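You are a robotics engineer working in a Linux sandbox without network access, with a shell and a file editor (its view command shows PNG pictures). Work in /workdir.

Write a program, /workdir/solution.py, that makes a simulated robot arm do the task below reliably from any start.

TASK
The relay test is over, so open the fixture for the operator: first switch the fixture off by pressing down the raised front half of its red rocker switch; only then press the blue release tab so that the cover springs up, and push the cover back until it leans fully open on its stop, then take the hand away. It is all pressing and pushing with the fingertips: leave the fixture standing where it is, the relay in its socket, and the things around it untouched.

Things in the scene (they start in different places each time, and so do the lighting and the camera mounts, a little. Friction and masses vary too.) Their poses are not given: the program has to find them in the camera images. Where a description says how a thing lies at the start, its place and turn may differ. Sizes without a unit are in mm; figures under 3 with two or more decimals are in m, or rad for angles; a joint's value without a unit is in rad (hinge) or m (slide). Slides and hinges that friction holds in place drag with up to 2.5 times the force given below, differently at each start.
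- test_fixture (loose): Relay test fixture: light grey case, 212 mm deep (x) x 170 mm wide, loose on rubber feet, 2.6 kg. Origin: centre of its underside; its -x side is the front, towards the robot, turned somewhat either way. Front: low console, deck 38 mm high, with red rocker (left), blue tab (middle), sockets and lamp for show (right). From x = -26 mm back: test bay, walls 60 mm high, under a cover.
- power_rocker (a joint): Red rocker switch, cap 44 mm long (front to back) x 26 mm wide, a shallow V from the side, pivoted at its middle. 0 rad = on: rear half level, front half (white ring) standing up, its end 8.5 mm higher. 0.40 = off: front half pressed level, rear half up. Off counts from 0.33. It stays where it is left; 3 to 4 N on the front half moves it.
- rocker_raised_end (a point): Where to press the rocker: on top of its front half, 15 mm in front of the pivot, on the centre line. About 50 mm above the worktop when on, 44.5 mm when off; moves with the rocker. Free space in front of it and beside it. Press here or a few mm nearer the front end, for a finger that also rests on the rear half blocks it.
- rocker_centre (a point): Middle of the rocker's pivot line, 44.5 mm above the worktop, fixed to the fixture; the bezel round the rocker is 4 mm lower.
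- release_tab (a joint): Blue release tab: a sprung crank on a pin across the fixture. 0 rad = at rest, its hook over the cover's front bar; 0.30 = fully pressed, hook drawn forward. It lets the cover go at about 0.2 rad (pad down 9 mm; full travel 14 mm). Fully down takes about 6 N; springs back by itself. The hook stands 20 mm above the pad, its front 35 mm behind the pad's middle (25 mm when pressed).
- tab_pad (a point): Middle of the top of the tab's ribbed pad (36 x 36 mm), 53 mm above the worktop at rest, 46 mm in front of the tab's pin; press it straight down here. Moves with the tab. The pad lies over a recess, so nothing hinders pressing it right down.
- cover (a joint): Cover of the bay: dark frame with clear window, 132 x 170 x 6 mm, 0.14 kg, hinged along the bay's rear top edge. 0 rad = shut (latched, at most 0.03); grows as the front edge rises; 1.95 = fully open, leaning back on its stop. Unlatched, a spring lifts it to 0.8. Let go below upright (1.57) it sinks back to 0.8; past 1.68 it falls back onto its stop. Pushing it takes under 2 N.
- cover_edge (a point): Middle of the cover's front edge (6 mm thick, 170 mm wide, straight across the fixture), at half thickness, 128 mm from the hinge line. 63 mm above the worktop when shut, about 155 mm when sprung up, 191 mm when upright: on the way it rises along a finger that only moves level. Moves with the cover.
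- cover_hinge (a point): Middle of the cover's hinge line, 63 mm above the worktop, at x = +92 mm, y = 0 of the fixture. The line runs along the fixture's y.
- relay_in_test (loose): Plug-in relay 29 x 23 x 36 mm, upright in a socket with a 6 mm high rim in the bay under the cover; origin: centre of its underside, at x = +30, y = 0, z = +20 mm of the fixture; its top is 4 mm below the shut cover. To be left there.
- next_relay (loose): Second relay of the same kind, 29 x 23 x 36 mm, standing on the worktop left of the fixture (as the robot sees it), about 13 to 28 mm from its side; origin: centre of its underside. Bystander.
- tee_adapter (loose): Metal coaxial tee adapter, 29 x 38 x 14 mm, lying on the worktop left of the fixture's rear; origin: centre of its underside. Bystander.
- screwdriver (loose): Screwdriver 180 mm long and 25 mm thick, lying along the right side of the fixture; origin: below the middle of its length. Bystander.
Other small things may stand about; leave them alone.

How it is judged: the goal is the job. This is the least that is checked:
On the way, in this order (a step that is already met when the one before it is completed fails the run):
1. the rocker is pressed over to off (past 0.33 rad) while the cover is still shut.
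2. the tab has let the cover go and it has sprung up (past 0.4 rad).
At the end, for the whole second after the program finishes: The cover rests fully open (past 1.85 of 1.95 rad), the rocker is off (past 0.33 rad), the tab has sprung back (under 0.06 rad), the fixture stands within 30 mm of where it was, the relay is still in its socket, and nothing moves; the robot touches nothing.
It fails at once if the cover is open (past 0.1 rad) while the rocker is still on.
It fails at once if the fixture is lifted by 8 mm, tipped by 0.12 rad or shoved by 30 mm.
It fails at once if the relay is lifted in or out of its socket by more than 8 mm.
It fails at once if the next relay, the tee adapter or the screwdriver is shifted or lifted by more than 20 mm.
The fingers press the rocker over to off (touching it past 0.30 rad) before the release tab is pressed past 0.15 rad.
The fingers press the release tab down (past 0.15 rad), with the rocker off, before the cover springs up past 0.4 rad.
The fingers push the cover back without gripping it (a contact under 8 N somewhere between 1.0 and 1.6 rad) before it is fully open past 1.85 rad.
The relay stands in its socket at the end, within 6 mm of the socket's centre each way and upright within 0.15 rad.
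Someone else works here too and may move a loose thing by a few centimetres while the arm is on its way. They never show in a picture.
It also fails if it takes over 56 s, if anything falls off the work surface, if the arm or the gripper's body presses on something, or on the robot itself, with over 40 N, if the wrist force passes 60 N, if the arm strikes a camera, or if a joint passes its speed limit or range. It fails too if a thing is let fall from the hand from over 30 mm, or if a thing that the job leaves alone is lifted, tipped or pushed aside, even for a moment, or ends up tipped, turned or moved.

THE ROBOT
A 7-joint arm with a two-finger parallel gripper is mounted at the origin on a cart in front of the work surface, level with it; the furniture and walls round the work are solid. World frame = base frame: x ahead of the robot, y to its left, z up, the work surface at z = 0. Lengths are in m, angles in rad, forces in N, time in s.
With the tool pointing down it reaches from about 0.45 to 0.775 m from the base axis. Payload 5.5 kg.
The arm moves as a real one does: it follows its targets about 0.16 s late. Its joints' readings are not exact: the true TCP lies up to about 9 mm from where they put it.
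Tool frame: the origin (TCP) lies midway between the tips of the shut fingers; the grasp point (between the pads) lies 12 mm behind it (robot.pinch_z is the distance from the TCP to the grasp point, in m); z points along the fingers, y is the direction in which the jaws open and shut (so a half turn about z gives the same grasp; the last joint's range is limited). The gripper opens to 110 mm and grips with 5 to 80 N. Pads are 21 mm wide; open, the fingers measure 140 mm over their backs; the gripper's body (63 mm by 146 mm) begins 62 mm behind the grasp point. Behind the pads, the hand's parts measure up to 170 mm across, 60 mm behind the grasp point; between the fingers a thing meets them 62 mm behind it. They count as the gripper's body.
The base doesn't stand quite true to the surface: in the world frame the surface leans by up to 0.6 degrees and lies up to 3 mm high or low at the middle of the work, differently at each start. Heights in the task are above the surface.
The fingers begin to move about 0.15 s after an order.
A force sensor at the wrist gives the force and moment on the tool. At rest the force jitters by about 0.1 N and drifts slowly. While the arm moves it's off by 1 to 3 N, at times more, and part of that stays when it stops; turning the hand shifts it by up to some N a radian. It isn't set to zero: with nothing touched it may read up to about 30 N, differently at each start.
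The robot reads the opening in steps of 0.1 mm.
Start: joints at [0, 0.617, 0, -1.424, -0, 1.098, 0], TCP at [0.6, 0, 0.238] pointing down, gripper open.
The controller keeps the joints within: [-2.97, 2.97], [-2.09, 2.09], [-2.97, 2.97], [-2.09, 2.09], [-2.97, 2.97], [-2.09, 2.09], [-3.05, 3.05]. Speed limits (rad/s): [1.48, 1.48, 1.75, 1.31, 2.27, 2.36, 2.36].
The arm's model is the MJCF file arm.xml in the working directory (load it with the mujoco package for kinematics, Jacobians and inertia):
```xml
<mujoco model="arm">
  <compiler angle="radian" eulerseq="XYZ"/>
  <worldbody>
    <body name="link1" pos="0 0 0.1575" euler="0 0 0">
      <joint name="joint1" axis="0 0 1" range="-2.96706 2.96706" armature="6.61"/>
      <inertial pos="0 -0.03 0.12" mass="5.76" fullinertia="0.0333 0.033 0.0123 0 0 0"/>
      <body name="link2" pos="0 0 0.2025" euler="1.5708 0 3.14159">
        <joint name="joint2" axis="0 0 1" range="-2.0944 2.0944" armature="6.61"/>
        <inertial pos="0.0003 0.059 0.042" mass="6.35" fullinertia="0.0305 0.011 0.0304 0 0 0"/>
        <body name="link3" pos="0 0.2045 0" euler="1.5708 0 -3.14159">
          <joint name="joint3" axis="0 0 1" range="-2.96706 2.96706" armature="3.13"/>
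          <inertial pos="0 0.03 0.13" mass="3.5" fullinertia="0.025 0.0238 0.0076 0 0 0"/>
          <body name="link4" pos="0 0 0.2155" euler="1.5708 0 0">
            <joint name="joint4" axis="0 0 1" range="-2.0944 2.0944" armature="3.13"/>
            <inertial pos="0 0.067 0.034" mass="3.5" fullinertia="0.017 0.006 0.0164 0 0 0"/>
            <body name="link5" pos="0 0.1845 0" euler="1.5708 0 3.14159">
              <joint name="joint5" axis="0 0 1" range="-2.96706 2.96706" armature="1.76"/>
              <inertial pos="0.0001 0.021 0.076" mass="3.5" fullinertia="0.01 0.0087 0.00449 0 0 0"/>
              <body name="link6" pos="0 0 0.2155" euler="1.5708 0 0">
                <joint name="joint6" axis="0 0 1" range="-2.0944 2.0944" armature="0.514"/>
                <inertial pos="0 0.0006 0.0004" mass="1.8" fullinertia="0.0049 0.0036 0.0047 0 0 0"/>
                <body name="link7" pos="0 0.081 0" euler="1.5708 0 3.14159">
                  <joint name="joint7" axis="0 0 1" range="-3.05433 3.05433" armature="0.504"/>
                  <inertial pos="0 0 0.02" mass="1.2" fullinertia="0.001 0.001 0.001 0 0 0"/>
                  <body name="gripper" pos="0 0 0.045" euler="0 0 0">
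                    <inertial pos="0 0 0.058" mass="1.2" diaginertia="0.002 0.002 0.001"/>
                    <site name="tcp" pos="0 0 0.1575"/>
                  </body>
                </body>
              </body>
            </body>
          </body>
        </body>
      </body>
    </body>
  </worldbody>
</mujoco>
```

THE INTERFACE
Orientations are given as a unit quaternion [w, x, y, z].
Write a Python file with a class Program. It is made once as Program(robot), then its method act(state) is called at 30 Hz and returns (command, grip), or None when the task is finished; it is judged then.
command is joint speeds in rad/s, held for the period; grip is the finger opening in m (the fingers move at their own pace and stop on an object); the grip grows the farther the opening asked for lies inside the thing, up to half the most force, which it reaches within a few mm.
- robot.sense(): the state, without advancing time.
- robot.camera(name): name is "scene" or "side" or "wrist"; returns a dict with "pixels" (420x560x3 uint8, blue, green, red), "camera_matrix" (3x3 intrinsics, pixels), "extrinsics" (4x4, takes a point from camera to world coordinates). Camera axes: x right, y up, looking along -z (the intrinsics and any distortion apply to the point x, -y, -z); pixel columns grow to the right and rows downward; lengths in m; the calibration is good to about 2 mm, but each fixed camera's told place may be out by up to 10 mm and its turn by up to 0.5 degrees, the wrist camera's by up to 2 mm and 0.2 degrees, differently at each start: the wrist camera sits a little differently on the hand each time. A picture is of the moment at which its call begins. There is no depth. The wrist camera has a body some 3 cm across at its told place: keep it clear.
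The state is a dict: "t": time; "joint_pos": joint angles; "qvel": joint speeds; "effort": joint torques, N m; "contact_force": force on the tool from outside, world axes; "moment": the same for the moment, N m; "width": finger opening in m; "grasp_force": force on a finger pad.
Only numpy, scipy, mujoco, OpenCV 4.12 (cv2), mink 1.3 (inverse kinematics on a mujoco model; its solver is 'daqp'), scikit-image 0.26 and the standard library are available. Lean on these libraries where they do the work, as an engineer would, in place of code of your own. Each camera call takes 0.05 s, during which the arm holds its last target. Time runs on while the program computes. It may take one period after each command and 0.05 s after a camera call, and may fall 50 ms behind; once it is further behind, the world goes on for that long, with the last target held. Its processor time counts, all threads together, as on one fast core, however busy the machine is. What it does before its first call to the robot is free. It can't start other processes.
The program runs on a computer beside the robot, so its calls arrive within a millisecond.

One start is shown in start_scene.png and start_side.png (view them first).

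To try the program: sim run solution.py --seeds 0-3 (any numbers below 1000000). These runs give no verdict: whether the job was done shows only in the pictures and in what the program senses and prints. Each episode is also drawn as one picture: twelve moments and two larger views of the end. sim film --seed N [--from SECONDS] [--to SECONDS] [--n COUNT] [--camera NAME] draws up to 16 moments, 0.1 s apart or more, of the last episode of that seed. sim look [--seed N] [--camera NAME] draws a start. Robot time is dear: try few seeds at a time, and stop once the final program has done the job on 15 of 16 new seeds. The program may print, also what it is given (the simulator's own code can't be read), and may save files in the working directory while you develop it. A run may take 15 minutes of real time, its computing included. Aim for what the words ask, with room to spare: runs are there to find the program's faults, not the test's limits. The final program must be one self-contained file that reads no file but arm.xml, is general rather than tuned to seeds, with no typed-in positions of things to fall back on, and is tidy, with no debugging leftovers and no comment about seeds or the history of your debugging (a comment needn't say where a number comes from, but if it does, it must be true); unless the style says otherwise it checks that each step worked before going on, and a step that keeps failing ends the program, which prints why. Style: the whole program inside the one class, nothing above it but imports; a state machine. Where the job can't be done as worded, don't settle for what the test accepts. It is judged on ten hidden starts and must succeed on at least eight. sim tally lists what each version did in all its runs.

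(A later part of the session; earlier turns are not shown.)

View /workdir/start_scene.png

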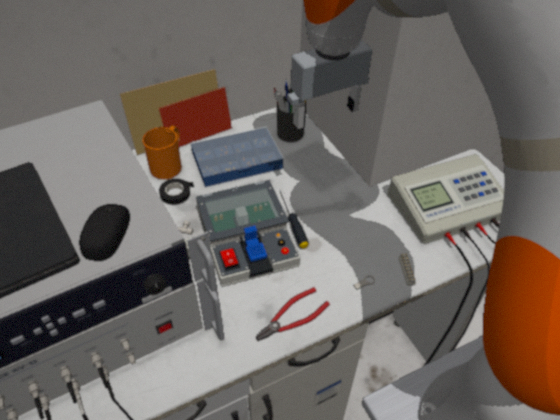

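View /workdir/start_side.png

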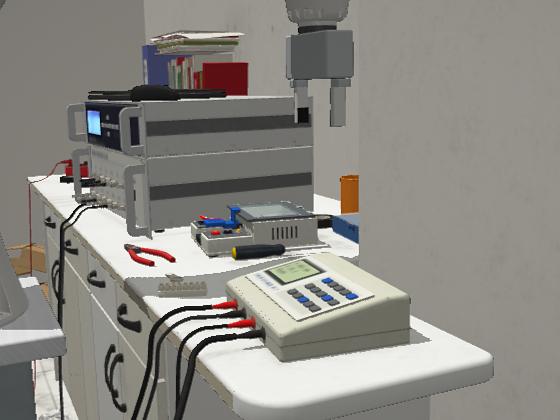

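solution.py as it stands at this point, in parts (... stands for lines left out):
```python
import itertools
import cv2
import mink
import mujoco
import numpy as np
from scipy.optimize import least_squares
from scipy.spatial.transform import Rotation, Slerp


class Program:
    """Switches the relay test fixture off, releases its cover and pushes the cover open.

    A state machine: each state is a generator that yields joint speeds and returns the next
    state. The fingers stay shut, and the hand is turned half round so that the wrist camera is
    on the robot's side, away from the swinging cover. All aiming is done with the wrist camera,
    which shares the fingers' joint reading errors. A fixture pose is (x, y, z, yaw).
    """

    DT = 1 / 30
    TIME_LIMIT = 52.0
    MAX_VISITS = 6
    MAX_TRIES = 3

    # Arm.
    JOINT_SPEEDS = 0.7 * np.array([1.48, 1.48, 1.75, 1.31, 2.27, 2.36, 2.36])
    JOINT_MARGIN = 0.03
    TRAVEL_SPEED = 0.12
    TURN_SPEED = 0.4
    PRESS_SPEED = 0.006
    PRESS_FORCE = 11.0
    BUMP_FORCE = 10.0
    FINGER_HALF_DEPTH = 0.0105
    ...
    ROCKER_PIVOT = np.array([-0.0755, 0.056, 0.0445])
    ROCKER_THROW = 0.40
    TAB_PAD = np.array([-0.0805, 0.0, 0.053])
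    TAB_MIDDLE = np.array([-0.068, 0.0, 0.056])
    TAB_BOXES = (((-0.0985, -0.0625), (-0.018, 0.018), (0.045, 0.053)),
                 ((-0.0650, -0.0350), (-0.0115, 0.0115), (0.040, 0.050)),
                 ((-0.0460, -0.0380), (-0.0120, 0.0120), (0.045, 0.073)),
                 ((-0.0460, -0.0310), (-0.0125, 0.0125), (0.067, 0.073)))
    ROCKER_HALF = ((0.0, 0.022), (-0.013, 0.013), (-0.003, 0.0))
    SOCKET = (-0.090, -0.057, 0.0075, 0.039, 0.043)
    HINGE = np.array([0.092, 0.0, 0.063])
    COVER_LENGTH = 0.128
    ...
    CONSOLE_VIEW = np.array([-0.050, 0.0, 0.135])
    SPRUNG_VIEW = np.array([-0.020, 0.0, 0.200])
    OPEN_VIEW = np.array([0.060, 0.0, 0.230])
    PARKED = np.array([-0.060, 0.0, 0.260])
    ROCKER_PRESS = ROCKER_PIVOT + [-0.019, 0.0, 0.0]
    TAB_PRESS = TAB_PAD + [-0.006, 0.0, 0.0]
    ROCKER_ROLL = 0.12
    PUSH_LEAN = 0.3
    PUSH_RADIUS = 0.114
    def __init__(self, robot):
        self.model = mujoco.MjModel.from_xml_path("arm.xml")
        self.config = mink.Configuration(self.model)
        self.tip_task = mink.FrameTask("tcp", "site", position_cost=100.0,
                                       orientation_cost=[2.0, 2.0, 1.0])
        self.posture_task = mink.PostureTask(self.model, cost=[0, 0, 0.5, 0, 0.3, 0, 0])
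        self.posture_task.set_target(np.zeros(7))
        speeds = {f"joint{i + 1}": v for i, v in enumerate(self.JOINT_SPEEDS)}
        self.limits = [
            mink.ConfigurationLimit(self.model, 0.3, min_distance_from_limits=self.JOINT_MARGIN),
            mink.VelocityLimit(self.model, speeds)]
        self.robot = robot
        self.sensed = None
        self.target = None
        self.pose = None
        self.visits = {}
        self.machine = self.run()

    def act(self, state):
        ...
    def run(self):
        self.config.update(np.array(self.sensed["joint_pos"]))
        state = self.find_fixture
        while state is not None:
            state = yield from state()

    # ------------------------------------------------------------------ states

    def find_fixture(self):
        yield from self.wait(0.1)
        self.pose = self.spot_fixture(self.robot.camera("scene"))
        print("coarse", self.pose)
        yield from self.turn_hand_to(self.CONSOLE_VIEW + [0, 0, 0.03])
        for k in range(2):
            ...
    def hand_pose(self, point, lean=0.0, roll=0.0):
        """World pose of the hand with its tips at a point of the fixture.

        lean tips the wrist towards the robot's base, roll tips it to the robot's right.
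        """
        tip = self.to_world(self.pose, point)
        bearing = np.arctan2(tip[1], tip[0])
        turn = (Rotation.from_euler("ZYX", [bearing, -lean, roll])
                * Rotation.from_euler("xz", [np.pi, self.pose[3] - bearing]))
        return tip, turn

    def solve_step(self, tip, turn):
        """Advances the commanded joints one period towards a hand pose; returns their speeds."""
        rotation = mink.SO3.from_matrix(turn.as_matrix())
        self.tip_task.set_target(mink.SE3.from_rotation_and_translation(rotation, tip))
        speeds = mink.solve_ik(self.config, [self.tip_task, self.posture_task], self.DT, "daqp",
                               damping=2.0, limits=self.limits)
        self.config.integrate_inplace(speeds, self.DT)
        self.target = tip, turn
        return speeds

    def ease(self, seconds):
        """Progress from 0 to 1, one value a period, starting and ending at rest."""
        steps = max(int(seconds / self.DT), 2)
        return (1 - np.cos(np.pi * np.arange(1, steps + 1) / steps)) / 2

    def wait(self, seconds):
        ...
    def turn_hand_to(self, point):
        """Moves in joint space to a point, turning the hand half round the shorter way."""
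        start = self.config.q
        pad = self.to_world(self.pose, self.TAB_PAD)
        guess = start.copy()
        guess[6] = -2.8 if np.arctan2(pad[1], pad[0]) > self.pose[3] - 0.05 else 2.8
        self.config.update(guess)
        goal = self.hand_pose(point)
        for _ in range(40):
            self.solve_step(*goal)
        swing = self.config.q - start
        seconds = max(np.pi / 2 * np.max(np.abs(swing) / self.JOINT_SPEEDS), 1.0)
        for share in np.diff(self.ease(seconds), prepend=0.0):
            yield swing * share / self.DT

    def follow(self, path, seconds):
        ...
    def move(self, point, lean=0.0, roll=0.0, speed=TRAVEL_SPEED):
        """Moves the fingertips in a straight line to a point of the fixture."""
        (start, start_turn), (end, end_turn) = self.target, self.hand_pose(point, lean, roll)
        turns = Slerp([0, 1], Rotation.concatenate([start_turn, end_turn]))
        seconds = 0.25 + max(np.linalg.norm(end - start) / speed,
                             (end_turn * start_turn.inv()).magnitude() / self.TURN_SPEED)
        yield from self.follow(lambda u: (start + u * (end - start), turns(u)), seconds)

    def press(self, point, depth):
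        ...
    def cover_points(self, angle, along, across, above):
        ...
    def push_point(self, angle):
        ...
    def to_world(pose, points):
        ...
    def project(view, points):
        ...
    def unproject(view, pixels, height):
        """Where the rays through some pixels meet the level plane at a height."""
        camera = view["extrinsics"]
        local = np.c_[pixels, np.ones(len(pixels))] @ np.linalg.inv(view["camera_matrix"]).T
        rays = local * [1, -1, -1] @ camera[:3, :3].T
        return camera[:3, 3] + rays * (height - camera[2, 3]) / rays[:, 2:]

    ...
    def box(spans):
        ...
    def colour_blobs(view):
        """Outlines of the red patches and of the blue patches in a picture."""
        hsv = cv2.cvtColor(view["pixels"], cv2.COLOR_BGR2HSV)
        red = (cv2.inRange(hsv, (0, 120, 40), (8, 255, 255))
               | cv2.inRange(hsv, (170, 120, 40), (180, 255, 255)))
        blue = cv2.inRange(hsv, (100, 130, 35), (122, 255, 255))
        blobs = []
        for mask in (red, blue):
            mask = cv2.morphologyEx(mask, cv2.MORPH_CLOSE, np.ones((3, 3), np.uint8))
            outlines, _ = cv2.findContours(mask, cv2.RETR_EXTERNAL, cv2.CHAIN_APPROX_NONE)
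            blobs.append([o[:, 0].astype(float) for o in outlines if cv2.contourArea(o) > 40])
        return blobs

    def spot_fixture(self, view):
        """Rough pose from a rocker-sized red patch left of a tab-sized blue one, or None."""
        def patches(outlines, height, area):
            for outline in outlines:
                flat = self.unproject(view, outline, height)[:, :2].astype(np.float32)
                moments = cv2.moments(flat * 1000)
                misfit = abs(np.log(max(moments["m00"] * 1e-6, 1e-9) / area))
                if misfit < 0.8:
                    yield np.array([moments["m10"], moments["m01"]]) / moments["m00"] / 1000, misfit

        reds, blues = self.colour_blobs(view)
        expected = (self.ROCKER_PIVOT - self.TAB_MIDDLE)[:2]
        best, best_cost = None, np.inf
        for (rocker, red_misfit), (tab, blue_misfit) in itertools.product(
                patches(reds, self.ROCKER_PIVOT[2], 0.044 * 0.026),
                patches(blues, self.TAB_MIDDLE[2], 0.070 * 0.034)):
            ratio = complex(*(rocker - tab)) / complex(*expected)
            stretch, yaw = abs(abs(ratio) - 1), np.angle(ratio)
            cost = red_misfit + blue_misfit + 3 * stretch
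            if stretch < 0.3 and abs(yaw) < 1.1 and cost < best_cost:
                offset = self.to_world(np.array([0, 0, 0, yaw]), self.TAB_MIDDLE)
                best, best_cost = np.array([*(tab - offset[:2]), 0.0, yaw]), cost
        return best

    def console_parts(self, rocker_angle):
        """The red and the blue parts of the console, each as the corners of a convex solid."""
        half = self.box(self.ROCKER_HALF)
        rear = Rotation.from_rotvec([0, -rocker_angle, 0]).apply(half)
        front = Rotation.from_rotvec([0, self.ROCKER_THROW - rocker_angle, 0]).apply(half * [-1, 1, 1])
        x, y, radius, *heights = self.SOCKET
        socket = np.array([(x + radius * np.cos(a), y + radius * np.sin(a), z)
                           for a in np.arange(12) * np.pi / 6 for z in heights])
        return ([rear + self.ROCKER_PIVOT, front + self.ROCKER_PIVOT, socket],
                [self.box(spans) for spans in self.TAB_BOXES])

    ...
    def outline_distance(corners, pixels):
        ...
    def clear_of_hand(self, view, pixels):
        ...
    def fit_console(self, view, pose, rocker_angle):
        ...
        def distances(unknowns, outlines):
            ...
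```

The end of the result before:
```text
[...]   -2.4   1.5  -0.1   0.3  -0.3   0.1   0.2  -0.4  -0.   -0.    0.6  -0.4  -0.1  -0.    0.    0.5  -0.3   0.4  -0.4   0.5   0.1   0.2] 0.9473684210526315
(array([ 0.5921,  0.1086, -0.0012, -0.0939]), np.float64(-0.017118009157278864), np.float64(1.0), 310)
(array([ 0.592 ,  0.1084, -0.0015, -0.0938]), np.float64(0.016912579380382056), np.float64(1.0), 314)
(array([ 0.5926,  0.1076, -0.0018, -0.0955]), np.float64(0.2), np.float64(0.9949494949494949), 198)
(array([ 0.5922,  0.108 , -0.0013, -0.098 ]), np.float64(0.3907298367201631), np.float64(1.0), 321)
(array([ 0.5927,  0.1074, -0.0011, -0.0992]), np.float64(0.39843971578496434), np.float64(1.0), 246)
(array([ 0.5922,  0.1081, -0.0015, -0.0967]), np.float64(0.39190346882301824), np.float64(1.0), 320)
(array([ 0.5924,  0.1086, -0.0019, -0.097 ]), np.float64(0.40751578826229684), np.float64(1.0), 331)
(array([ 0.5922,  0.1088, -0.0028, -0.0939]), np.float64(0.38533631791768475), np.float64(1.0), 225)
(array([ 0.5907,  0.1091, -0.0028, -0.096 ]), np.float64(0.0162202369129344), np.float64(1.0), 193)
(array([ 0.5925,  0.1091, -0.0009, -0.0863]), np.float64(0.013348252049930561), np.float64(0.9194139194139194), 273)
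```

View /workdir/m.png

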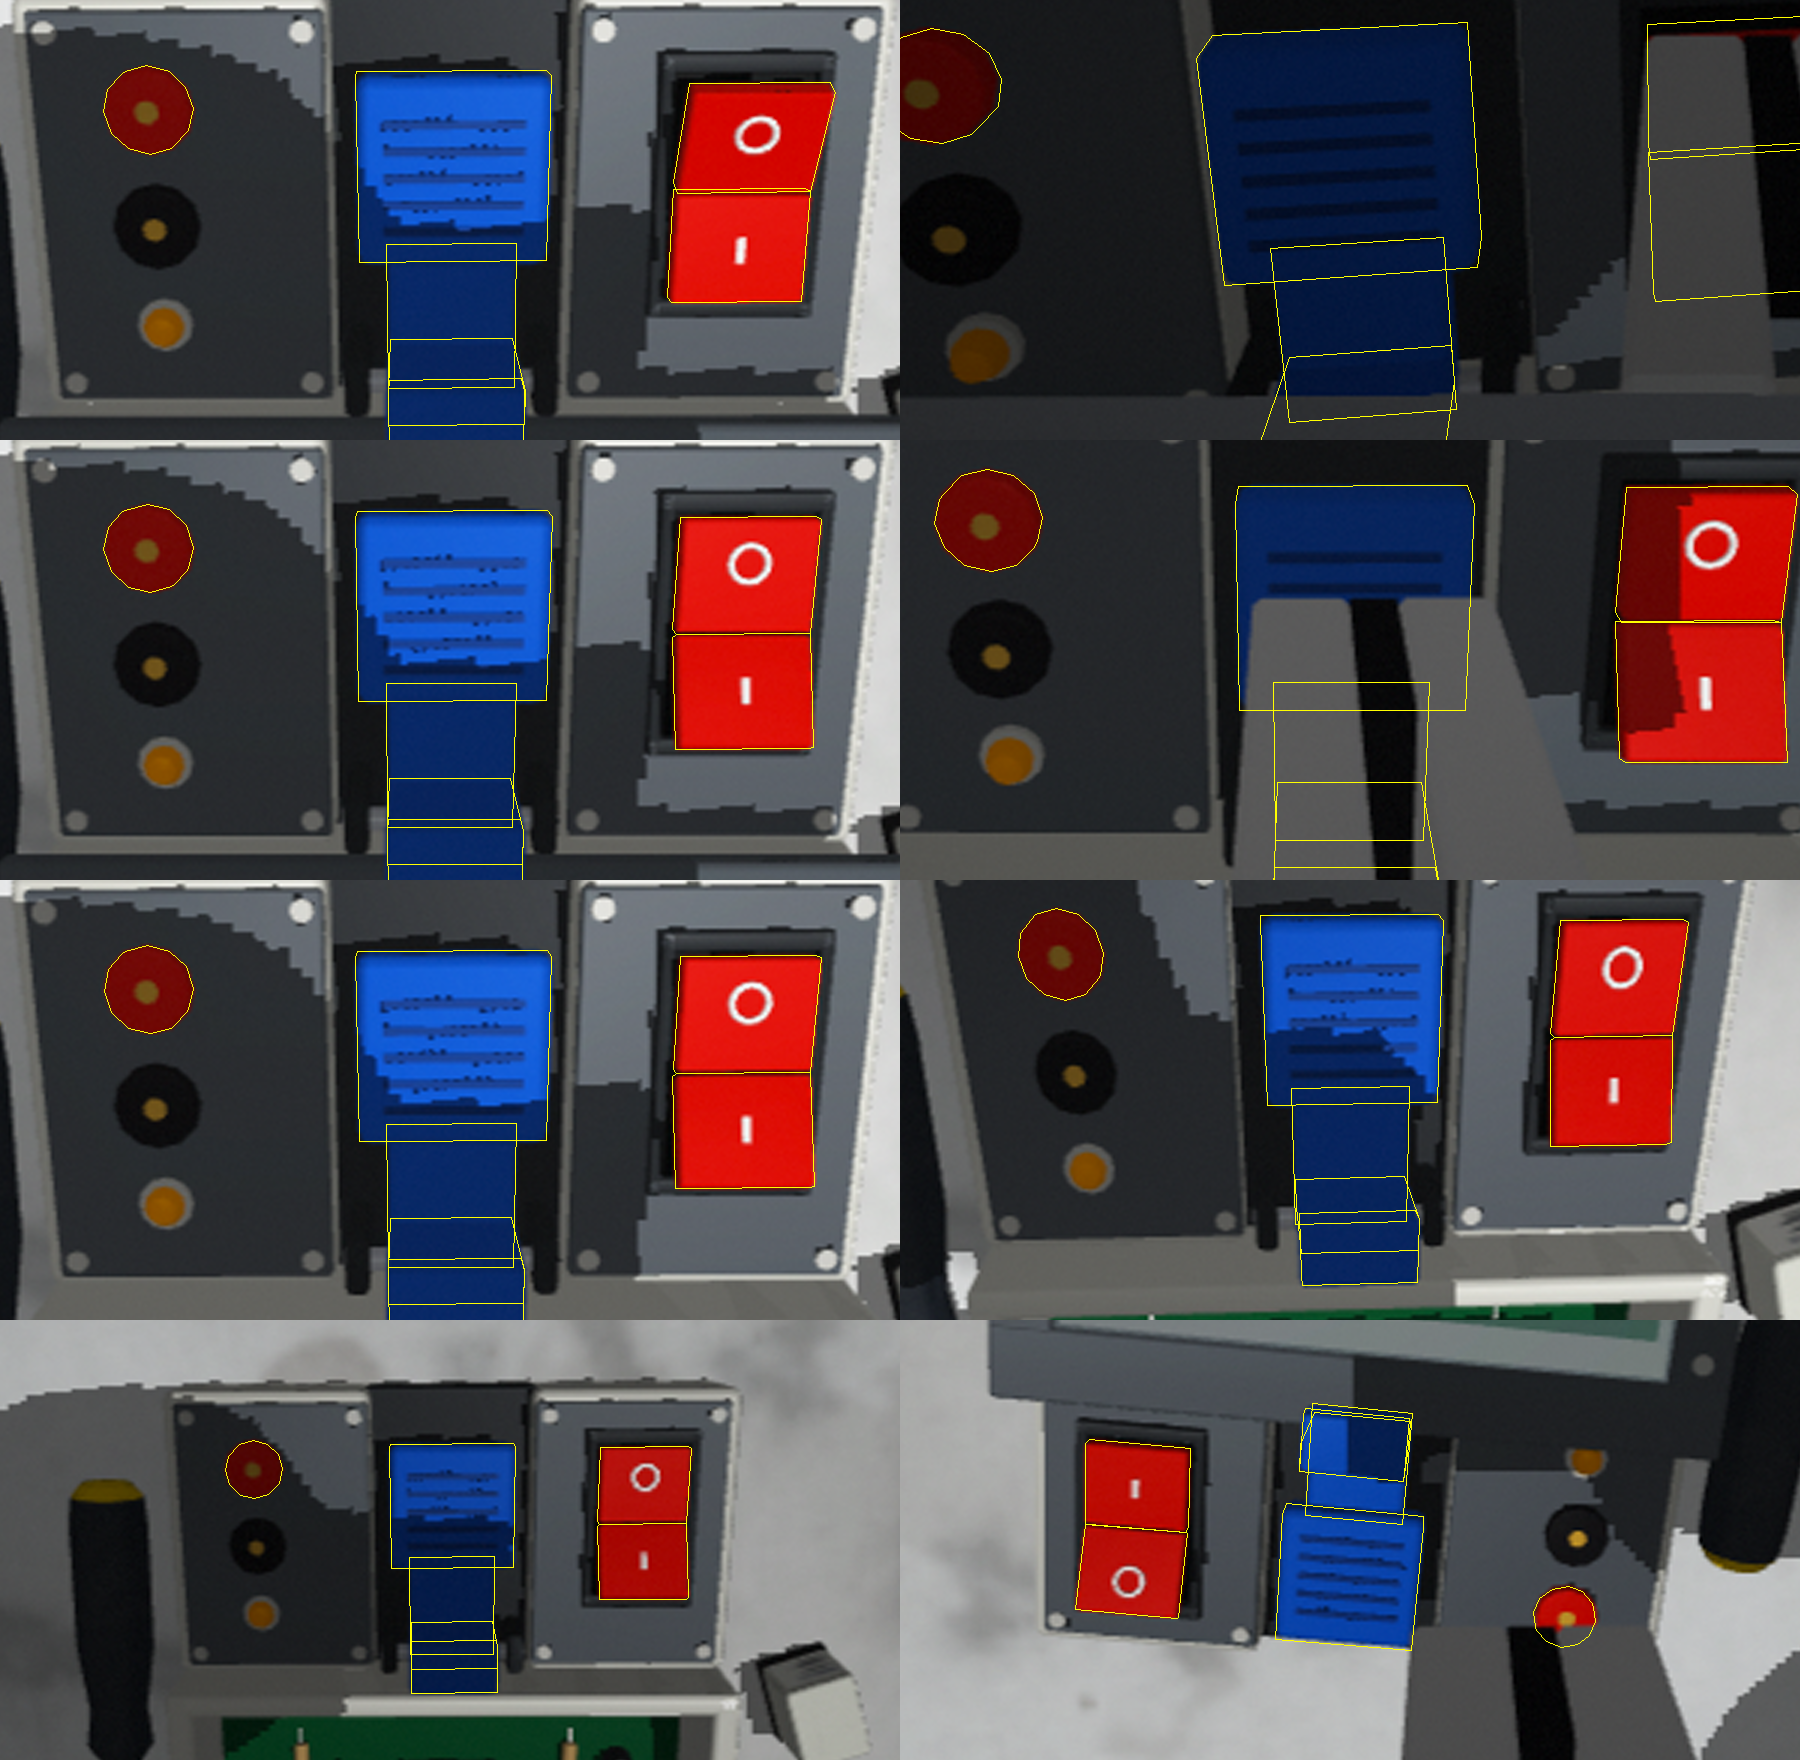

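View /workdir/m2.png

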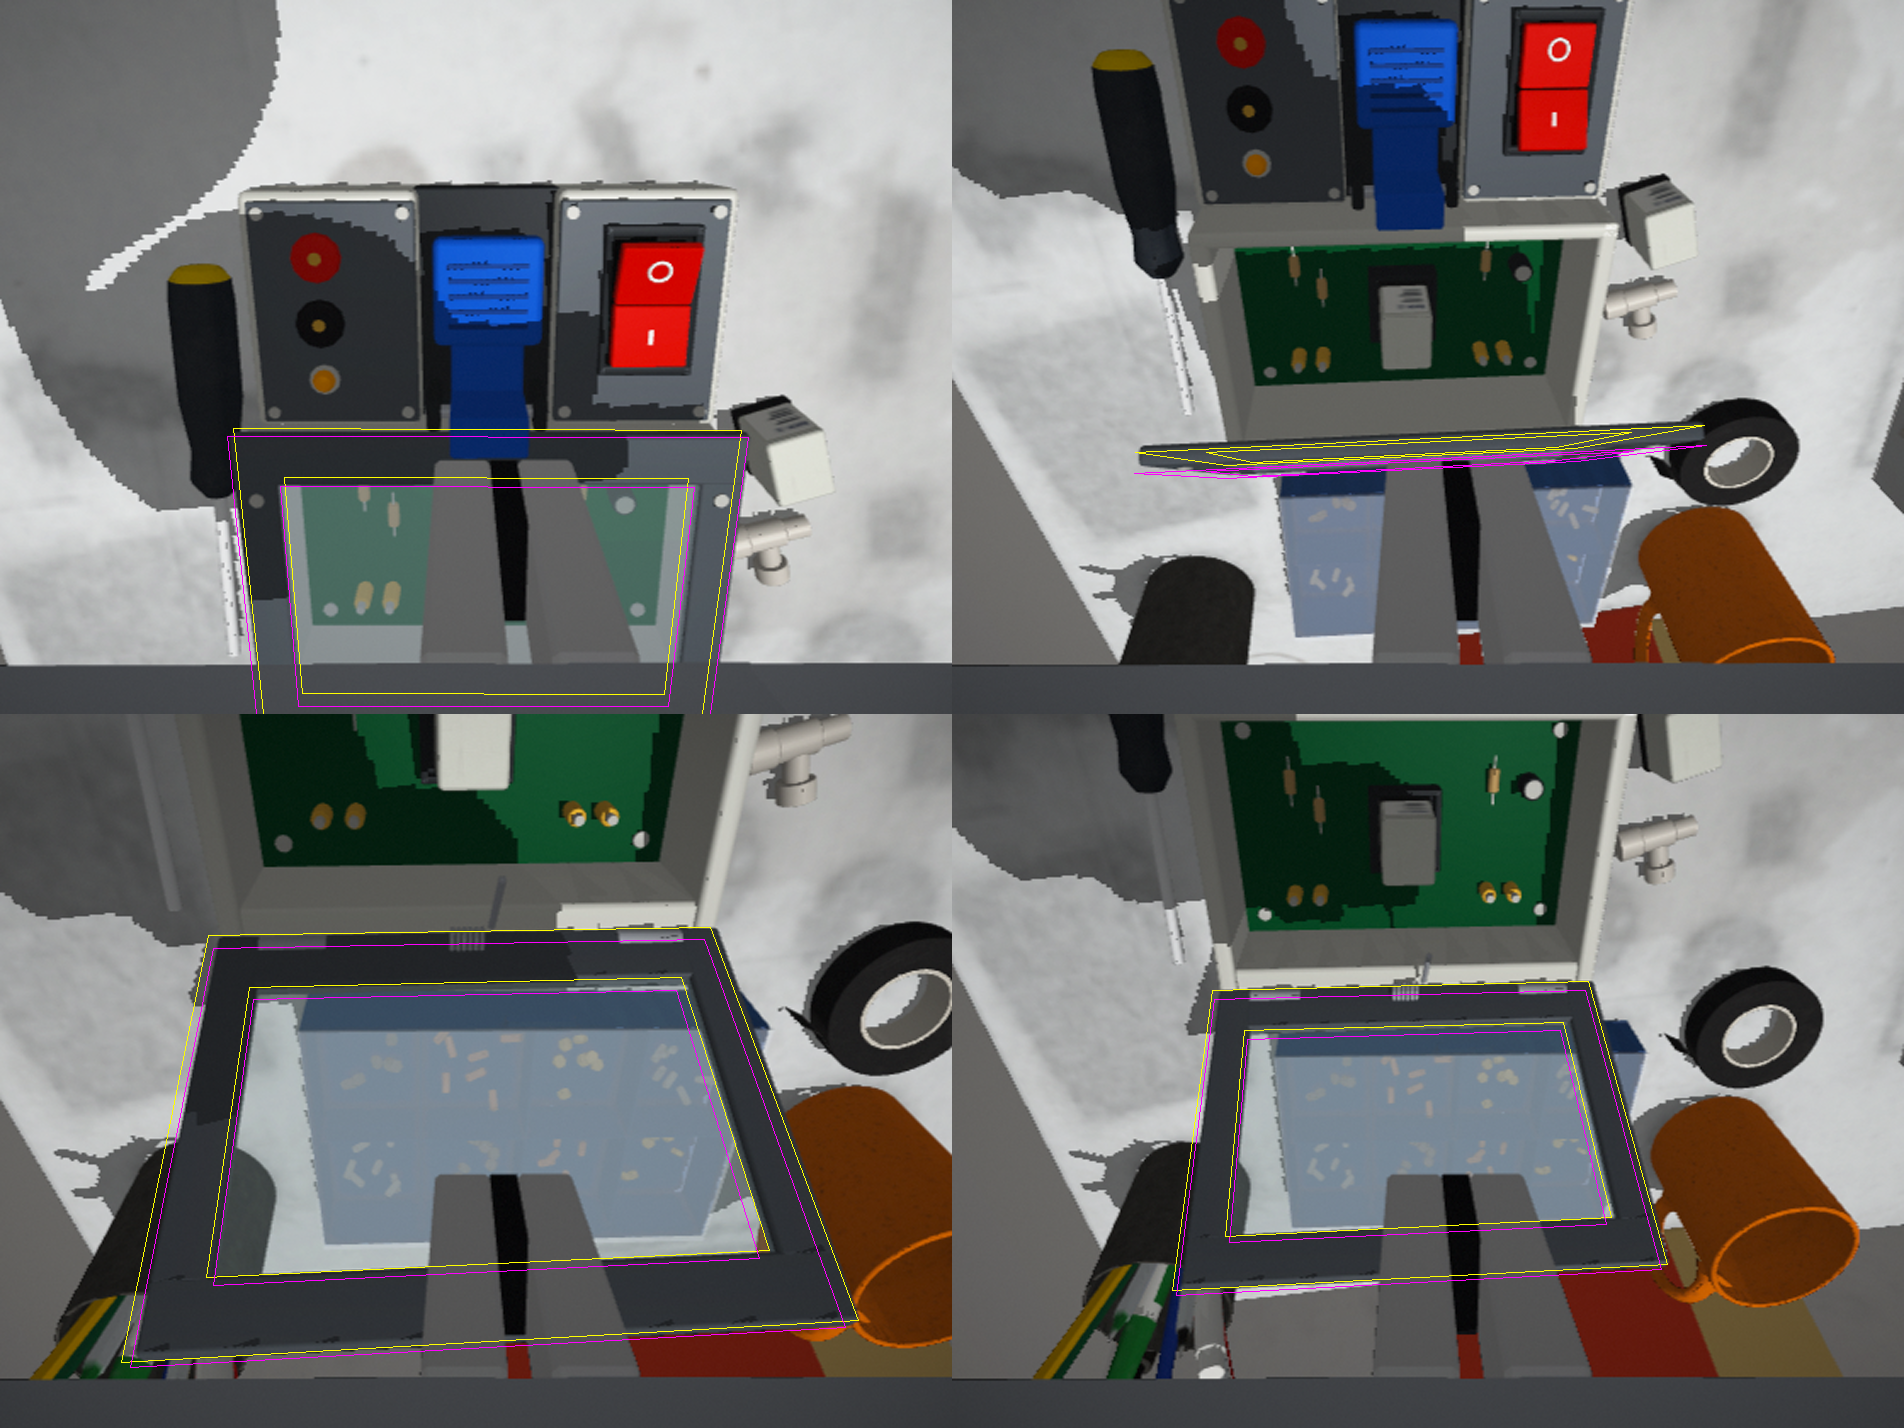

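```bash
cd /workdir; cat > solution.py <<'E'
import itertools

import cv2
import mink
import mujoco
import numpy as np
from scipy.ndimage import map_coordinates
from scipy.optimize import least_squares
from scipy.spatial.transform import Rotation, Slerp


class Program:
    """Switches the relay test fixture off, releases its cover and pushes the cover open.

    A state machine: each state is a generator that yields joint speeds and returns the next
    state. After each action a looking state checks the result and chooses what comes next:

        find_fixture > wide_look > check_console > press_rocker > check_console > press_tab
        > check_sprung > push_cover > check_open > withdraw

    The fingers stay shut, and the hand is turned half round so that the wrist camera is on the
    robot's side, away from the swinging cover. All aiming is done with the wrist camera, which
    shares the fingers' joint reading errors. A fixture pose is (x, y, z, yaw). Units: m, rad, N, s.
    """

    DT = 1 / 30
    TIME_LIMIT = 52.0
    MAX_VISITS = {"find_fixture": 4, "wide_look": 5, "check_console": 14, "press_rocker": 4,
                  "press_tab": 4, "push_cover": 3, "back_off": 3}

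    # Arm and hand. Boxes are (x, y, z) spans; those of the hand are in the tool frame.
    JOINT_SPEEDS = 0.7 * np.array([1.48, 1.48, 1.75, 1.31, 2.27, 2.36, 2.36])
    JOINT_MARGIN = 0.03
    TRAVEL_SPEED = 0.12
    DESCENT_SPEED = 0.04
    TURN_SPEED = 0.4
    SETTLE_TIME = 0.4
    BUMP_FORCE = 10.0
    FINGER_HALF_DEPTH = 0.0105
    HAND_BOXES = (((-0.0105, 0.0105), (-0.015, 0.015), (-0.085, 0.0)),
                  ((-0.0315, 0.0315), (-0.073, 0.073), (-0.100, -0.085)))

    # The fixture, in its own frame.
    ROCKER_PIVOT = np.array([-0.074, 0.056, 0.0445])
    ROCKER_HALF = ((0.0, 0.022), (-0.013, 0.013), (-0.0035, 0.0))
    ROCKER_THROW = 0.40
    ROCKER_OFF = 0.34
    TAB_PAD = np.array([-0.080, 0.0, 0.053])
    TAB_MIDDLE = np.array([-0.068, 0.0, 0.056])
    TAB_BOXES = (((-0.0977, -0.0630), (-0.0177, 0.0177), (0.045, 0.053)),
                 ((-0.0650, -0.0350), (-0.0122, 0.0122), (0.045, 0.048)),
                 ((-0.0448, -0.0380), (-0.0122, 0.0122), (0.045, 0.073)),
                 ((-0.0448, -0.0312), (-0.0122, 0.0122), (0.067, 0.073)))
    SOCKET_BASE = np.array([-0.090, -0.058, 0.039])
    SOCKET_RADIUS, SOCKET_HEIGHT = 0.0083, 0.003
    HINGE = np.array([0.092, 0.0, 0.063])
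    COVER_BOX = ((-0.004, 0.128), (-0.085, 0.085), (-0.003, 0.003))
    WINDOW_BOX = ((0.019, 0.110), (-0.069, 0.069), (-0.003, 0.003))
    COVER_SPRUNG, COVER_OPEN = 0.4, 1.87

    # Fingertip places for looking, in the fixture's frame, all outside the cover's swing.
    WIDE_VIEW = np.array([-0.040, 0.0, 0.200])
    CONSOLE_VIEW = np.array([-0.052, 0.0, 0.140])
    SPRUNG_VIEW = np.array([-0.025, 0.0, 0.205])
    OPEN_VIEW = np.array([0.060, 0.0, 0.230])
    PARKED = np.array([-0.060, 0.0, 0.260])
    STILL = 0.003

    # Pressing. The stops are the fingertip places with the rocker or the tab right down. The
    # slant follows their arcs; the roll keeps the hand's body in from the fixture's left side.
    ROCKER_STOP = ROCKER_PIVOT + [-0.020, 0.0, 0.0015]
    ROCKER_TRAVEL = 0.0085
    ROCKER_ROLL = 0.12
    TAB_STOP = TAB_PAD + [-0.008, 0.0, -0.013]
    TAB_TRAVEL = 0.013
    PRESS_SLANT = np.array([0.2, 0.0, 1.0])
    PRESS_SPEED, CREEP_SPEED = 0.007, 0.0015
    HEIGHT_DOUBT = 0.004
    STOP_FORCE, STOP_RISE, MOST_FORCE = 8.0, 3.5, 14.0

    # Pushing: the fingertips follow an arc about the hinge, under the cover's front bar.
    PUSH_LEAN = 0.3
    PUSH_RADIUS = 0.114
    PUSH_RATE = 0.35
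    PUSH_END = 1.85

    def __init__(self, robot):
        model = mujoco.MjModel.from_xml_path("arm.xml")
        self.config = mink.Configuration(model)
        # Position outweighs orientation, so the hand leans a little at the limits of reach.
        self.tip_task = mink.FrameTask("tcp", "site", position_cost=100.0,
                                       orientation_cost=[2.0, 2.0, 1.0])
        self.posture_task = mink.PostureTask(model, cost=[0, 0, 0.5, 0, 0.3, 0, 0])
        self.posture_task.set_target(np.zeros(7))
        speeds = {f"joint{i + 1}": speed for i, speed in enumerate(self.JOINT_SPEEDS)}
        self.limits = [
            mink.ConfigurationLimit(model, 0.3, min_distance_from_limits=self.JOINT_MARGIN),
            mink.VelocityLimit(model, speeds)]
        self.robot = robot
        self.sensed = None
        self.target = None
        self.last_free = None
        self.pose = None
        self.rocker_angle = 0.0
        self.cover_angle = 0.0
        self.machine = self.run()

    def act(self, state):
        self.sensed = state
        speeds = next(self.machine, None)
        return None if speeds is None else (speeds, 0.0)

    def run(self):
        self.config.update(np.array(self.sensed["joint_pos"]))
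        visits = {}
        state = self.find_fixture
        while state is not None:
            name = state.__name__
            visits[name] = visits.get(name, 0) + 1
            if visits[name] > self.MAX_VISITS.get(name, np.inf):
                yield from self.give_up(f"{name} keeps failing")
                return
            if self.sensed["t"] > self.TIME_LIMIT and state != self.withdraw:
                yield from self.give_up(f"out of time before {name}")
                return
            try:
                state = yield from state()
            except InterruptedError:
                self.report(f"unexpected contact during {name}")
                state = self.back_off

    def report(self, message):
        print(f"{self.sensed['t']:.1f} s: {message}")

    def give_up(self, reason):
        self.report(f"giving up: {reason}")
        if self.target is not None:
            tip, turn = self.target
            yield from self.glide(np.array([*tip[:2], self.PARKED[2]]), turn, guarded=False)
        yield from self.wait(self.SETTLE_TIME)

    # ---------------------------------------------------------------- states

    def find_fixture(self):
        """Finds the fixture roughly, with whichever camera shows its console."""
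        yield from self.wait(0.1)
        for camera in ("scene", "wrist", "side"):
            pose = self.spot_fixture(self.robot.camera(camera))
            if pose is not None:
                self.pose = pose
                return self.wide_look
        self.report("no camera shows the red rocker beside the blue tab")
        yield from self.wait(1.0)
        return self.find_fixture

    def wide_look(self):
        if self.target is None:
            yield from self.turn_hand_to(self.WIDE_VIEW)
        else:
            yield from self.move(self.WIDE_VIEW)
        shift = self.track((yield from self.look()))
        return self.find_fixture if shift is None else self.check_console

    def check_console(self):
        """Measures the fixture closely; goes on to the tab only if the rocker is seen off."""
        yield from self.move(self.CONSOLE_VIEW)
        shift = self.track((yield from self.look()))
        if shift is None:
            return self.wide_look
        if shift > self.STILL:
            return self.check_console
        self.report(f"rocker at {self.rocker_angle:.2f} rad")
        return self.press_tab if self.rocker_angle > self.ROCKER_OFF else self.press_rocker

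    def press_rocker(self):
        yield from self.press(self.ROCKER_STOP, self.ROCKER_TRAVEL, self.ROCKER_ROLL)
        return self.check_console

    def press_tab(self):
        pressed = yield from self.press(self.TAB_STOP, self.TAB_TRAVEL)
        return self.check_sprung if pressed else self.check_console

    def check_sprung(self):
        yield from self.move(self.SPRUNG_VIEW, self.PUSH_LEAN)
        view = yield from self.look()
        if self.track(view) is None:
            return self.wide_look
        self.cover_angle = self.measure_cover(view)
        self.report(f"cover at {self.cover_angle:.2f} rad")
        if self.cover_angle < self.COVER_SPRUNG:
            return self.check_console
        return self.push_cover

    def push_cover(self):
        start = min(self.cover_angle, self.PUSH_END) - 0.2
        sweep = self.PUSH_END - start
        yield from self.move(self.push_point(start) - [0.025, 0.0, 0.0], self.PUSH_LEAN)
        yield from self.move(self.push_point(start), self.PUSH_LEAN)
        yield from self.follow(
            lambda u: self.hand_pose(self.push_point(start + u * sweep), self.PUSH_LEAN),
            sweep / self.PUSH_RATE)
        yield from self.wait(self.SETTLE_TIME)
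        return self.check_open

    def check_open(self):
        yield from self.move(self.OPEN_VIEW, self.PUSH_LEAN)
        self.cover_angle = self.measure_cover((yield from self.look()))
        self.report(f"cover at {self.cover_angle:.2f} rad")
        return self.withdraw if self.cover_angle > self.COVER_OPEN else self.check_sprung

    def withdraw(self):
        yield from self.move(self.PARKED)
        yield from self.wait(2 * self.SETTLE_TIME)
        self.report("done: fixture off, cover open, hand away")

    def back_off(self):
        """After an unexpected contact, returns to where the interrupted move began."""
        yield from self.glide(*self.last_free, guarded=False)
        yield from self.wait(self.SETTLE_TIME)
        return self.check_sprung if self.cover_angle > self.COVER_SPRUNG else self.wide_look

    # ---------------------------------------------------------------- actions

    def look(self):
        yield from self.wait(self.SETTLE_TIME)
        return self.robot.camera("wrist")

    def press(self, stop, travel, roll=0.0):
        """Presses a control down to its stop. Returns False, untouched, if the fixture moved."""
        hover = stop + self.PRESS_SLANT * travel + [0.0, 0.0, 0.030]
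        ready = stop + self.PRESS_SLANT * (travel + 1.5 * self.HEIGHT_DOUBT)
        for point, speed in ((hover, self.TRAVEL_SPEED), (ready, self.DESCENT_SPEED)):
            yield from self.move(point, roll=roll, speed=speed)
            fit = self.fit_console((yield from self.look()), self.pose)
            if fit is None or self.shift_of(fit[0], stop) > self.STILL:
                self.report("the fixture has moved; aiming again")
                yield from self.move(hover, roll=roll)
                return False

        # The stop is stiff and the arm lags, so the stretch where it may lie is crept through.
        at_rest = self.sensed["contact_force"][2]
        height, drag, stop_force = ready[2] - stop[2], 0.0, self.MOST_FORCE
        while height > -self.HEIGHT_DOUBT:
            force = self.sensed["contact_force"][2] - at_rest
            if force > stop_force:
                break
            if height > self.HEIGHT_DOUBT:
                height -= self.PRESS_SPEED * self.DT
                drag = max(drag, force)
            else:
                height -= self.CREEP_SPEED * self.DT
                stop_force = np.clip(drag + self.STOP_RISE, self.STOP_FORCE, self.MOST_FORCE)
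            yield self.solve_step(*self.hand_pose(stop + self.PRESS_SLANT * height, roll=roll))
        self.report(f"pressed to {1000 * height:+.1f} mm of the expected stop, with {force:.0f} N")
        relief = stop + self.PRESS_SLANT * (height + 0.001)
        yield self.solve_step(*self.hand_pose(relief, roll=roll))
        yield from self.glide(*self.hand_pose(hover, roll=roll), 0.06, guarded=False)
        yield from self.wait(0.1)
        return True

    def push_point(self, angle):
        """Fingertip place at which the tips' leading edge meets the cover's underside."""
        contact = self.cover_points(angle, np.array([self.PUSH_RADIUS, 0.0, self.COVER_BOX[2][0]]))
        leading = np.array([np.cos(self.PUSH_LEAN), 0.0, np.sin(self.PUSH_LEAN)])
        return contact - self.FINGER_HALF_DEPTH * leading

    # ---------------------------------------------------------------- motion

    def hand_pose(self, point, lean=0.0, roll=0.0):
        """World pose of the hand with its tips at a point of the fixture.

        lean tips the wrist towards the robot's base, roll tips it to the robot's right.
        """
        tip = self.to_world(self.pose, point)
        bearing = np.arctan2(tip[1], tip[0])
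        turn = (Rotation.from_euler("ZYX", [bearing, -lean, roll])
                * Rotation.from_euler("xz", [np.pi, self.pose[3] - bearing]))
        return tip, turn

    def solve_step(self, tip, turn):
        """Advances the commanded joints one period towards a hand pose; returns their speeds."""
        rotation = mink.SO3.from_matrix(turn.as_matrix())
        self.tip_task.set_target(mink.SE3.from_rotation_and_translation(rotation, tip))
        speeds = mink.solve_ik(self.config, [self.tip_task, self.posture_task], self.DT, "daqp",
                               damping=2.0, limits=self.limits)
        self.config.integrate_inplace(speeds, self.DT)
        self.target = tip, turn
        return speeds

    def ease(self, seconds):
        """Progress from 0 to 1, one value a period, starting and ending at rest."""
        steps = max(int(seconds / self.DT), 2)
        return (1 - np.cos(np.pi * np.arange(1, steps + 1) / steps)) / 2

    def wait(self, seconds):
        for _ in range(round(seconds / self.DT)):
            yield np.zeros(7)

    def turn_hand_to(self, point):
        """Moves in joint space to a point, turning the hand half round the shorter way."""
        start, guess = self.config.q, self.config.q
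        pad = self.to_world(self.pose, self.TAB_PAD)
        guess[6] = -2.8 if np.arctan2(pad[1], pad[0]) > self.pose[3] - 0.05 else 2.8
        self.config.update(guess)
        goal = self.hand_pose(point)
        for _ in range(40):
            self.solve_step(*goal)
        swing = self.config.q - start
        seconds = np.pi / 2 * np.max(np.abs(swing) / self.JOINT_SPEEDS)
        for share in np.diff(self.ease(seconds), prepend=0.0):
            yield swing * share / self.DT

    def follow(self, path, seconds, guarded=True):
        """Follows path(0..1); when guarded, an unexpected force raises InterruptedError."""
        self.last_free = self.target
        before = np.array(self.sensed["contact_force"])
        for progress in self.ease(seconds):
            if guarded and np.linalg.norm(self.sensed["contact_force"] - before) > self.BUMP_FORCE:
                raise InterruptedError
            yield self.solve_step(*path(progress))

    def glide(self, end, end_turn, speed=TRAVEL_SPEED, guarded=True):
        """Moves the hand in a straight line to a world pose."""
        start, start_turn = self.target
        turns = Slerp([0, 1], Rotation.concatenate([start_turn, end_turn]))
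        seconds = 0.25 + max(np.linalg.norm(end - start) / speed,
                             (end_turn * start_turn.inv()).magnitude() / self.TURN_SPEED)
        yield from self.follow(lambda u: (start + u * (end - start), turns(u)), seconds, guarded)

    def move(self, point, lean=0.0, roll=0.0, speed=TRAVEL_SPEED):
        """Moves the fingertips in a straight line to a point of the fixture."""
        yield from self.glide(*self.hand_pose(point, lean, roll), speed)

    # ---------------------------------------------------------------- geometry

    @staticmethod
    def box(spans):
        return np.array(list(itertools.product(*spans)))

    @staticmethod
    def to_world(pose, points):
        cos, sin = np.cos(pose[3]), np.sin(pose[3])
        return points @ np.array([[cos, sin, 0], [-sin, cos, 0], [0, 0, 1]]) + pose[:3]

    def shift_of(self, pose, point):
        """How far, in plan, a new pose moves a point of the fixture."""
        return np.linalg.norm((self.to_world(pose, point) - self.to_world(self.pose, point))[:2])

    def cover_points(self, angle, points):
        """Fixture-frame points from (out from the hinge, across, above the cover's middle)."""
        cos, sin = np.cos(angle), np.sin(angle)
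        return points @ np.array([[-cos, 0, sin], [0, 1, 0], [sin, 0, cos]]) + self.HINGE

    def console_parts(self, rocker_angle):
        """The red and the blue parts of the console, each as the corners of a convex solid."""
        half = self.box(self.ROCKER_HALF)
        front_slope = self.ROCKER_THROW - rocker_angle
        rear = Rotation.from_rotvec([0, -rocker_angle, 0]).apply(half)
        front = Rotation.from_rotvec([0, front_slope, 0]).apply(half * [-1, 1, 1])
        socket = np.array([(self.SOCKET_RADIUS * np.cos(a), self.SOCKET_RADIUS * np.sin(a), z)
                           for a in np.arange(12) * np.pi / 6 for z in (0.0, self.SOCKET_HEIGHT)])
        return ([rear + self.ROCKER_PIVOT, front + self.ROCKER_PIVOT, socket + self.SOCKET_BASE],
                [self.box(spans) for spans in self.TAB_BOXES])

    @staticmethod
    def project(view, points):
        camera = view["extrinsics"]
        local = (points - camera[:3, 3]) @ camera[:3, :3] * [1, -1, -1]
        pixels = local @ view["camera_matrix"].T
        return pixels[:, :2] / pixels[:, 2:]

    @staticmethod
    def unproject(view, pixels, height):
        """Where the rays through some pixels meet the level plane at a height."""
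        camera = view["extrinsics"]
        local = np.c_[pixels, np.ones(len(pixels))] @ np.linalg.inv(view["camera_matrix"]).T
        rays = local * [1, -1, -1] @ camera[:3, :3].T
        return camera[:3, 3] + rays * (height - camera[2, 3]) / rays[:, 2:]

    @staticmethod
    def hull_sides(corners):
        """The convex hull of some pixels: its corners, its sides and their outward normals."""
        hull = corners[cv2.convexHull(corners.astype(np.float32), returnPoints=False)[:, 0]]
        sides = np.roll(hull, -1, axis=0) - hull
        return hull, sides, sides[:, ::-1] * [1, -1] / np.linalg.norm(sides, axis=1, keepdims=True)

    def outline_distance(self, view, solids, pixels):
        """Signed distance of pixels from the outline of some convex solids, positive outside."""
        distances = []
        for corners in solids:
            hull, _, normals = self.hull_sides(self.project(view, corners))
            distances.append((pixels @ normals.T - np.sum(hull * normals, axis=1)).max(axis=1))
        return np.min(distances, axis=0)

    # ---------------------------------------------------------------- vision

    def clear_of_hand(self, view, pixels):
        """Which pixels of a wrist picture lie inside it and away from the hand's own image."""
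        tool = self.config.get_transform_frame_to_world("tcp", "site").as_matrix()
        hand = [self.box(spans) @ tool[:3, :3].T + tool[:3, 3] for spans in self.HAND_BOXES]
        size = np.array(view["pixels"].shape[1::-1])
        inside = np.all((pixels > 2) & (pixels < size - 3), axis=1)
        return inside & (self.outline_distance(view, hand, pixels) > 10)

    @staticmethod
    def colour_blobs(view):
        """Outlines of the red patches and of the blue patches in a picture."""
        hsv = cv2.cvtColor(view["pixels"], cv2.COLOR_BGR2HSV)
        red = (cv2.inRange(hsv, (0, 120, 35), (8, 255, 255))
               | cv2.inRange(hsv, (170, 120, 35), (180, 255, 255)))
        blue = cv2.inRange(hsv, (100, 130, 35), (122, 255, 255))
        blobs = []
        for mask in (red, blue):
            mask = cv2.morphologyEx(mask, cv2.MORPH_CLOSE, np.ones((3, 3), np.uint8))
            outlines, _ = cv2.findContours(mask, cv2.RETR_EXTERNAL, cv2.CHAIN_APPROX_NONE)
            blobs.append([o[:, 0].astype(float) for o in outlines if cv2.contourArea(o) > 40])
        return blobs

    def spot_fixture(self, view):
        """Rough pose from a rocker-sized red patch left of a tab-sized blue one, or None."""
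        def patches(outlines, height, area):
            for outline in outlines:
                flat = self.unproject(view, outline, height)[:, :2]
                moments = cv2.moments(flat.astype(np.float32))
                misfit = abs(np.log(max(moments["m00"], 1e-9) / area))
                if misfit < 0.8:
                    yield np.array([moments["m10"], moments["m01"]]) / moments["m00"], misfit

        reds, blues = self.colour_blobs(view)
        expected = (self.ROCKER_PIVOT - self.TAB_MIDDLE)[:2]
        best, best_cost = None, np.inf
        for (rocker, red_misfit), (tab, blue_misfit) in itertools.product(
                patches(reds, self.ROCKER_PIVOT[2], 0.044 * 0.026),
                patches(blues, self.TAB_MIDDLE[2], 0.070 * 0.034)):
            ratio = complex(*(rocker - tab)) / complex(*expected)
            stretch, yaw = abs(abs(ratio) - 1), np.angle(ratio)
            cost = red_misfit + blue_misfit + 3 * stretch
            if stretch < 0.3 and abs(yaw) < 1.1 and cost < best_cost:
                offset = self.to_world(np.array([0, 0, 0, yaw]), self.TAB_MIDDLE)
                best, best_cost = np.array([*(tab - offset[:2]), 0.0, yaw]), cost
        return best

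    def fit_console(self, view, pose):
        """Fits (pose, rocker angle) to the red and blue outlines in a wrist picture, or None."""
        def distances(unknowns):
            return [self.outline_distance(view, [self.to_world(unknowns, p) for p in parts], pixels)
                    for parts, pixels in zip(self.console_parts(unknowns[4]), outlines)]

        unknowns = np.array([*pose, self.rocker_angle])
        outlines = [np.vstack([np.empty((0, 2)), *blobs])[::2] for blobs in self.colour_blobs(view)]
        outlines = [pixels[self.clear_of_hand(view, pixels)] for pixels in outlines]
        outlines = [pixels[d < 30] for pixels, d in zip(outlines, distances(unknowns))]
        if sum(map(len, outlines)) < 80:
            return None
        for scale in (4.0, 1.0):
            fit = least_squares(lambda x: np.concatenate(distances(x)), unknowns, loss="cauchy",
                                f_scale=scale, x_scale=[1, 1, 2, 20, 200], max_nfev=15, ftol=1e-3)
            unknowns = fit.x
        if np.mean(np.abs(fit.fun) < 2.0) < 0.75 or abs(unknowns[2]) > 0.025:
            return None
        return unknowns[:4], unknowns[4]

    def track(self, view):
        """Updates pose and rocker angle from a wrist picture; returns the shift, None if lost."""
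        for guess in (self.spot_fixture(view), self.pose):
            fit = None if guess is None else self.fit_console(view, guess)
            if fit is not None:
                shift = max(self.shift_of(fit[0], p) for p in (self.ROCKER_STOP, self.TAB_STOP))
                self.pose, self.rocker_angle = fit
                return shift
        self.report("the wrist camera does not show the console")
        return None

    def measure_cover(self, view):
        """The cover angle at which the outline of its dark frame best matches a wrist picture."""
        light = np.log(view["pixels"].max(axis=2).astype(np.float32) + 15)
        light = cv2.GaussianBlur(light, (0, 0), 1.2)

        def brightening(corners, sign):
            hull, sides, normals = self.hull_sides(corners)
            counts = (np.linalg.norm(sides, axis=1) / 5).astype(int)
            points = np.vstack([start + np.outer(np.arange(n) + 0.5, side) / max(n, 1)
                                for start, side, n in zip(hull, sides, counts)])
            seen = self.clear_of_hand(view, points)
            points, reach = points[seen], 3.0 * sign * np.repeat(normals, counts, axis=0)[seen]
            beside, on_frame = (map_coordinates(light, p.T[::-1], order=1, mode="nearest")
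                                for p in (points + reach, points - reach))
            return np.clip(beside - on_frame, -0.4, 0.4)

        def match(angle):
            frame, window = (
                self.project(view, self.to_world(self.pose, self.cover_points(angle, self.box(b))))
                for b in (self.COVER_BOX, self.WINDOW_BOX))
            steps = brightening(frame, 1)
            area, opening = cv2.intersectConvexConvex(
                *(cv2.convexHull(window[face::2].astype(np.float32)) for face in (0, 1)))
            if area > 2000:
                steps = np.r_[steps, brightening(opening[:, 0].astype(float), -1)]
            return steps.sum() / (len(steps) + 30)

        return max(np.arange(0.0, 2.05, 0.015), key=match)
E
cat > t2.py <<'E'
import numpy as np,cv2,pickle,glob,time,sys,builtins
import solution
from solution import Program
np.set_printoptions(precision=4,suppress=True,linewidth=160)
def mymax(*a,key=None):
    if key is None: return builtins.max(*a)
    A=a[0];s=np.array([key(x) for x in A]);i=s.argmax();far=abs(A-A[i])>.15
    print('   cover %.3f score %.3f; runner-up %.2f %.3f'%(A[i],s[i],A[far][s[far].argmax()],s[far].max()));return A[i]
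solution.max=mymax
for f in sys.argv[1:]:
  S,L=pickle.load(open(f,'rb'));p=Program(None);print(f)
  for i,v in enumerate(S):
    if v['name']!='wrist' or v['pose'] is None: continue
    p.config.update(v['q']);p.pose=v['pose'];t=time.time();g=p.spot_fixture(v);r=p.fit_console(v,p.pose);t1=time.time()
    print(i,round(v['t'],1),g,r and r[0],r and round(r[1],3),round(t1-t,3),end='')
    p.measure_cover(v)
E
python3 t2.py d/r_*.pkl; cat solution.py devtail.py > dev.py; sim run dev.py --seeds 105,117,125
```

```text
d/r_17992161080.pkl
1 3.2 [ 0.5957  0.1118  0.     -0.0389] [ 0.5916  0.1084  0.0009 -0.0958] -0.021 0.18   cover 0.000 score 0.092; runner-up 0.78 0.052
2 4.2 [ 0.5961  0.1123  0.     -0.0308] [ 0.5915  0.1083  0.0007 -0.0954] 0.007 0.058   cover 0.000 score 0.209; runner-up 0.16 0.054
3 5.9 None [ 0.592   0.1075 -0.0009 -0.0995] 0.0 0.092   cover 0.000 score 0.000; runner-up 0.16 0.000
4 11.6 [ 0.5959  0.1112  0.     -0.0442] [ 0.5916  0.1079  0.0008 -0.0999] 0.396 0.071   cover 0.000 score 0.212; runner-up 0.16 0.052
5 12.8 None [ 0.5919  0.1075  0.0003 -0.1003] 0.393 0.074   cover 0.000 score 0.215; runner-up 0.16 0.000
6 19.1 [ 0.5959  0.1114  0.     -0.0426] [ 0.5916  0.108   0.0007 -0.0982] 0.392 0.066   cover 0.195 score 0.059; runner-up 0.57 0.028
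7 20.6 [ 0.5953  0.1111  0.     -0.0528] [ 0.5918  0.1084  0.0001 -0.0991] 0.396 0.074   cover 0.780 score 0.194; runner-up 0.24 0.086
10 25.9 None None None 0.004   cover 1.935 score 0.211; runner-up 1.77 0.133
11 27.3 None None None 0.007   cover 1.905 score 0.212; runner-up 1.19 0.137
12 29.0 [ 0.5944  0.111   0.     -0.056 ] [ 0.5916  0.1087  0.0002 -0.0958] 0.444 0.125   cover 1.995 score 0.187; runner-up 1.83 0.174
seed 105: ran (33.04 s, 0.14 s of it while the program computed)
  peaks (forces smoothed over 0.04 s; joint_speed as a share of its limit): {'wrist_N': 10.04, 'joint_speed': 0.7}
  printed:
    4.4 s: rocker at 0.02 rad
    10.8 s: pressed to +0.8 mm of the expected stop, with 10 N
    13.1 s: rocker at 0.40 rad
    20.4 s: pressed to -0.0 mm of the expected stop, with 8 N
    23.3 s: cover at 0.93 rad
    29.6 s: cover at 1.92 rad
    31.7 s: done: fixture off, cover open, hand away
    d/r_17992164606.pkl
seed 117: ran (30.77 s)
  peaks (forces smoothed over 0.04 s; joint_speed as a share of its limit): {'wrist_N': 9.63, 'joint_speed': 0.7}
  printed:
    4.6 s: rocker at 0.00 rad
    9.4 s: pressed to +3.2 mm of the expected stop, with 9 N
    11.7 s: rocker at 0.40 rad
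    17.8 s: pressed to +1.8 mm of the expected stop, with 9 N
    20.6 s: cover at 0.78 rad
    27.4 s: cover at 1.93 rad
    29.5 s: done: fixture off, cover open, hand away
    d/r_17992164570.pkl
seed 125: ran (41.77 s, 0.07 s of it while the program computed)
  peaks (forces smoothed over 0.04 s; joint_speed as a share of its limit): {'wrist_N': 11.02, 'joint_speed': 0.69}
  printed:
    4.2 s: rocker at 0.02 rad
    6.9 s: the fixture has moved; aiming again
    8.7 s: rocker at 0.01 rad
    11.4 s: the fixture has moved; aiming again
    13.3 s: rocker at 0.04 rad
    19.4 s: pressed to +1.2 mm of the expected stop, with 11 N
    21.7 s: rocker at 0.38 rad
    28.7 s: pressed to +0.4 mm of the expected stop, with 9 N
    31.5 s: cover at 0.78 rad
    38.3 s: cover at 1.92 rad
    40.5 s: done: fixture off, cover open, hand away
    d/r_17992164670.pkl
seed 105 drawn, picture: /workdir/pics/film_5_105.png
seed 117 drawn, picture: /workdir/pics/film_5_117.png
seed 125 drawn, picture: /workdir/pics/film_5_125.png
3 run
```

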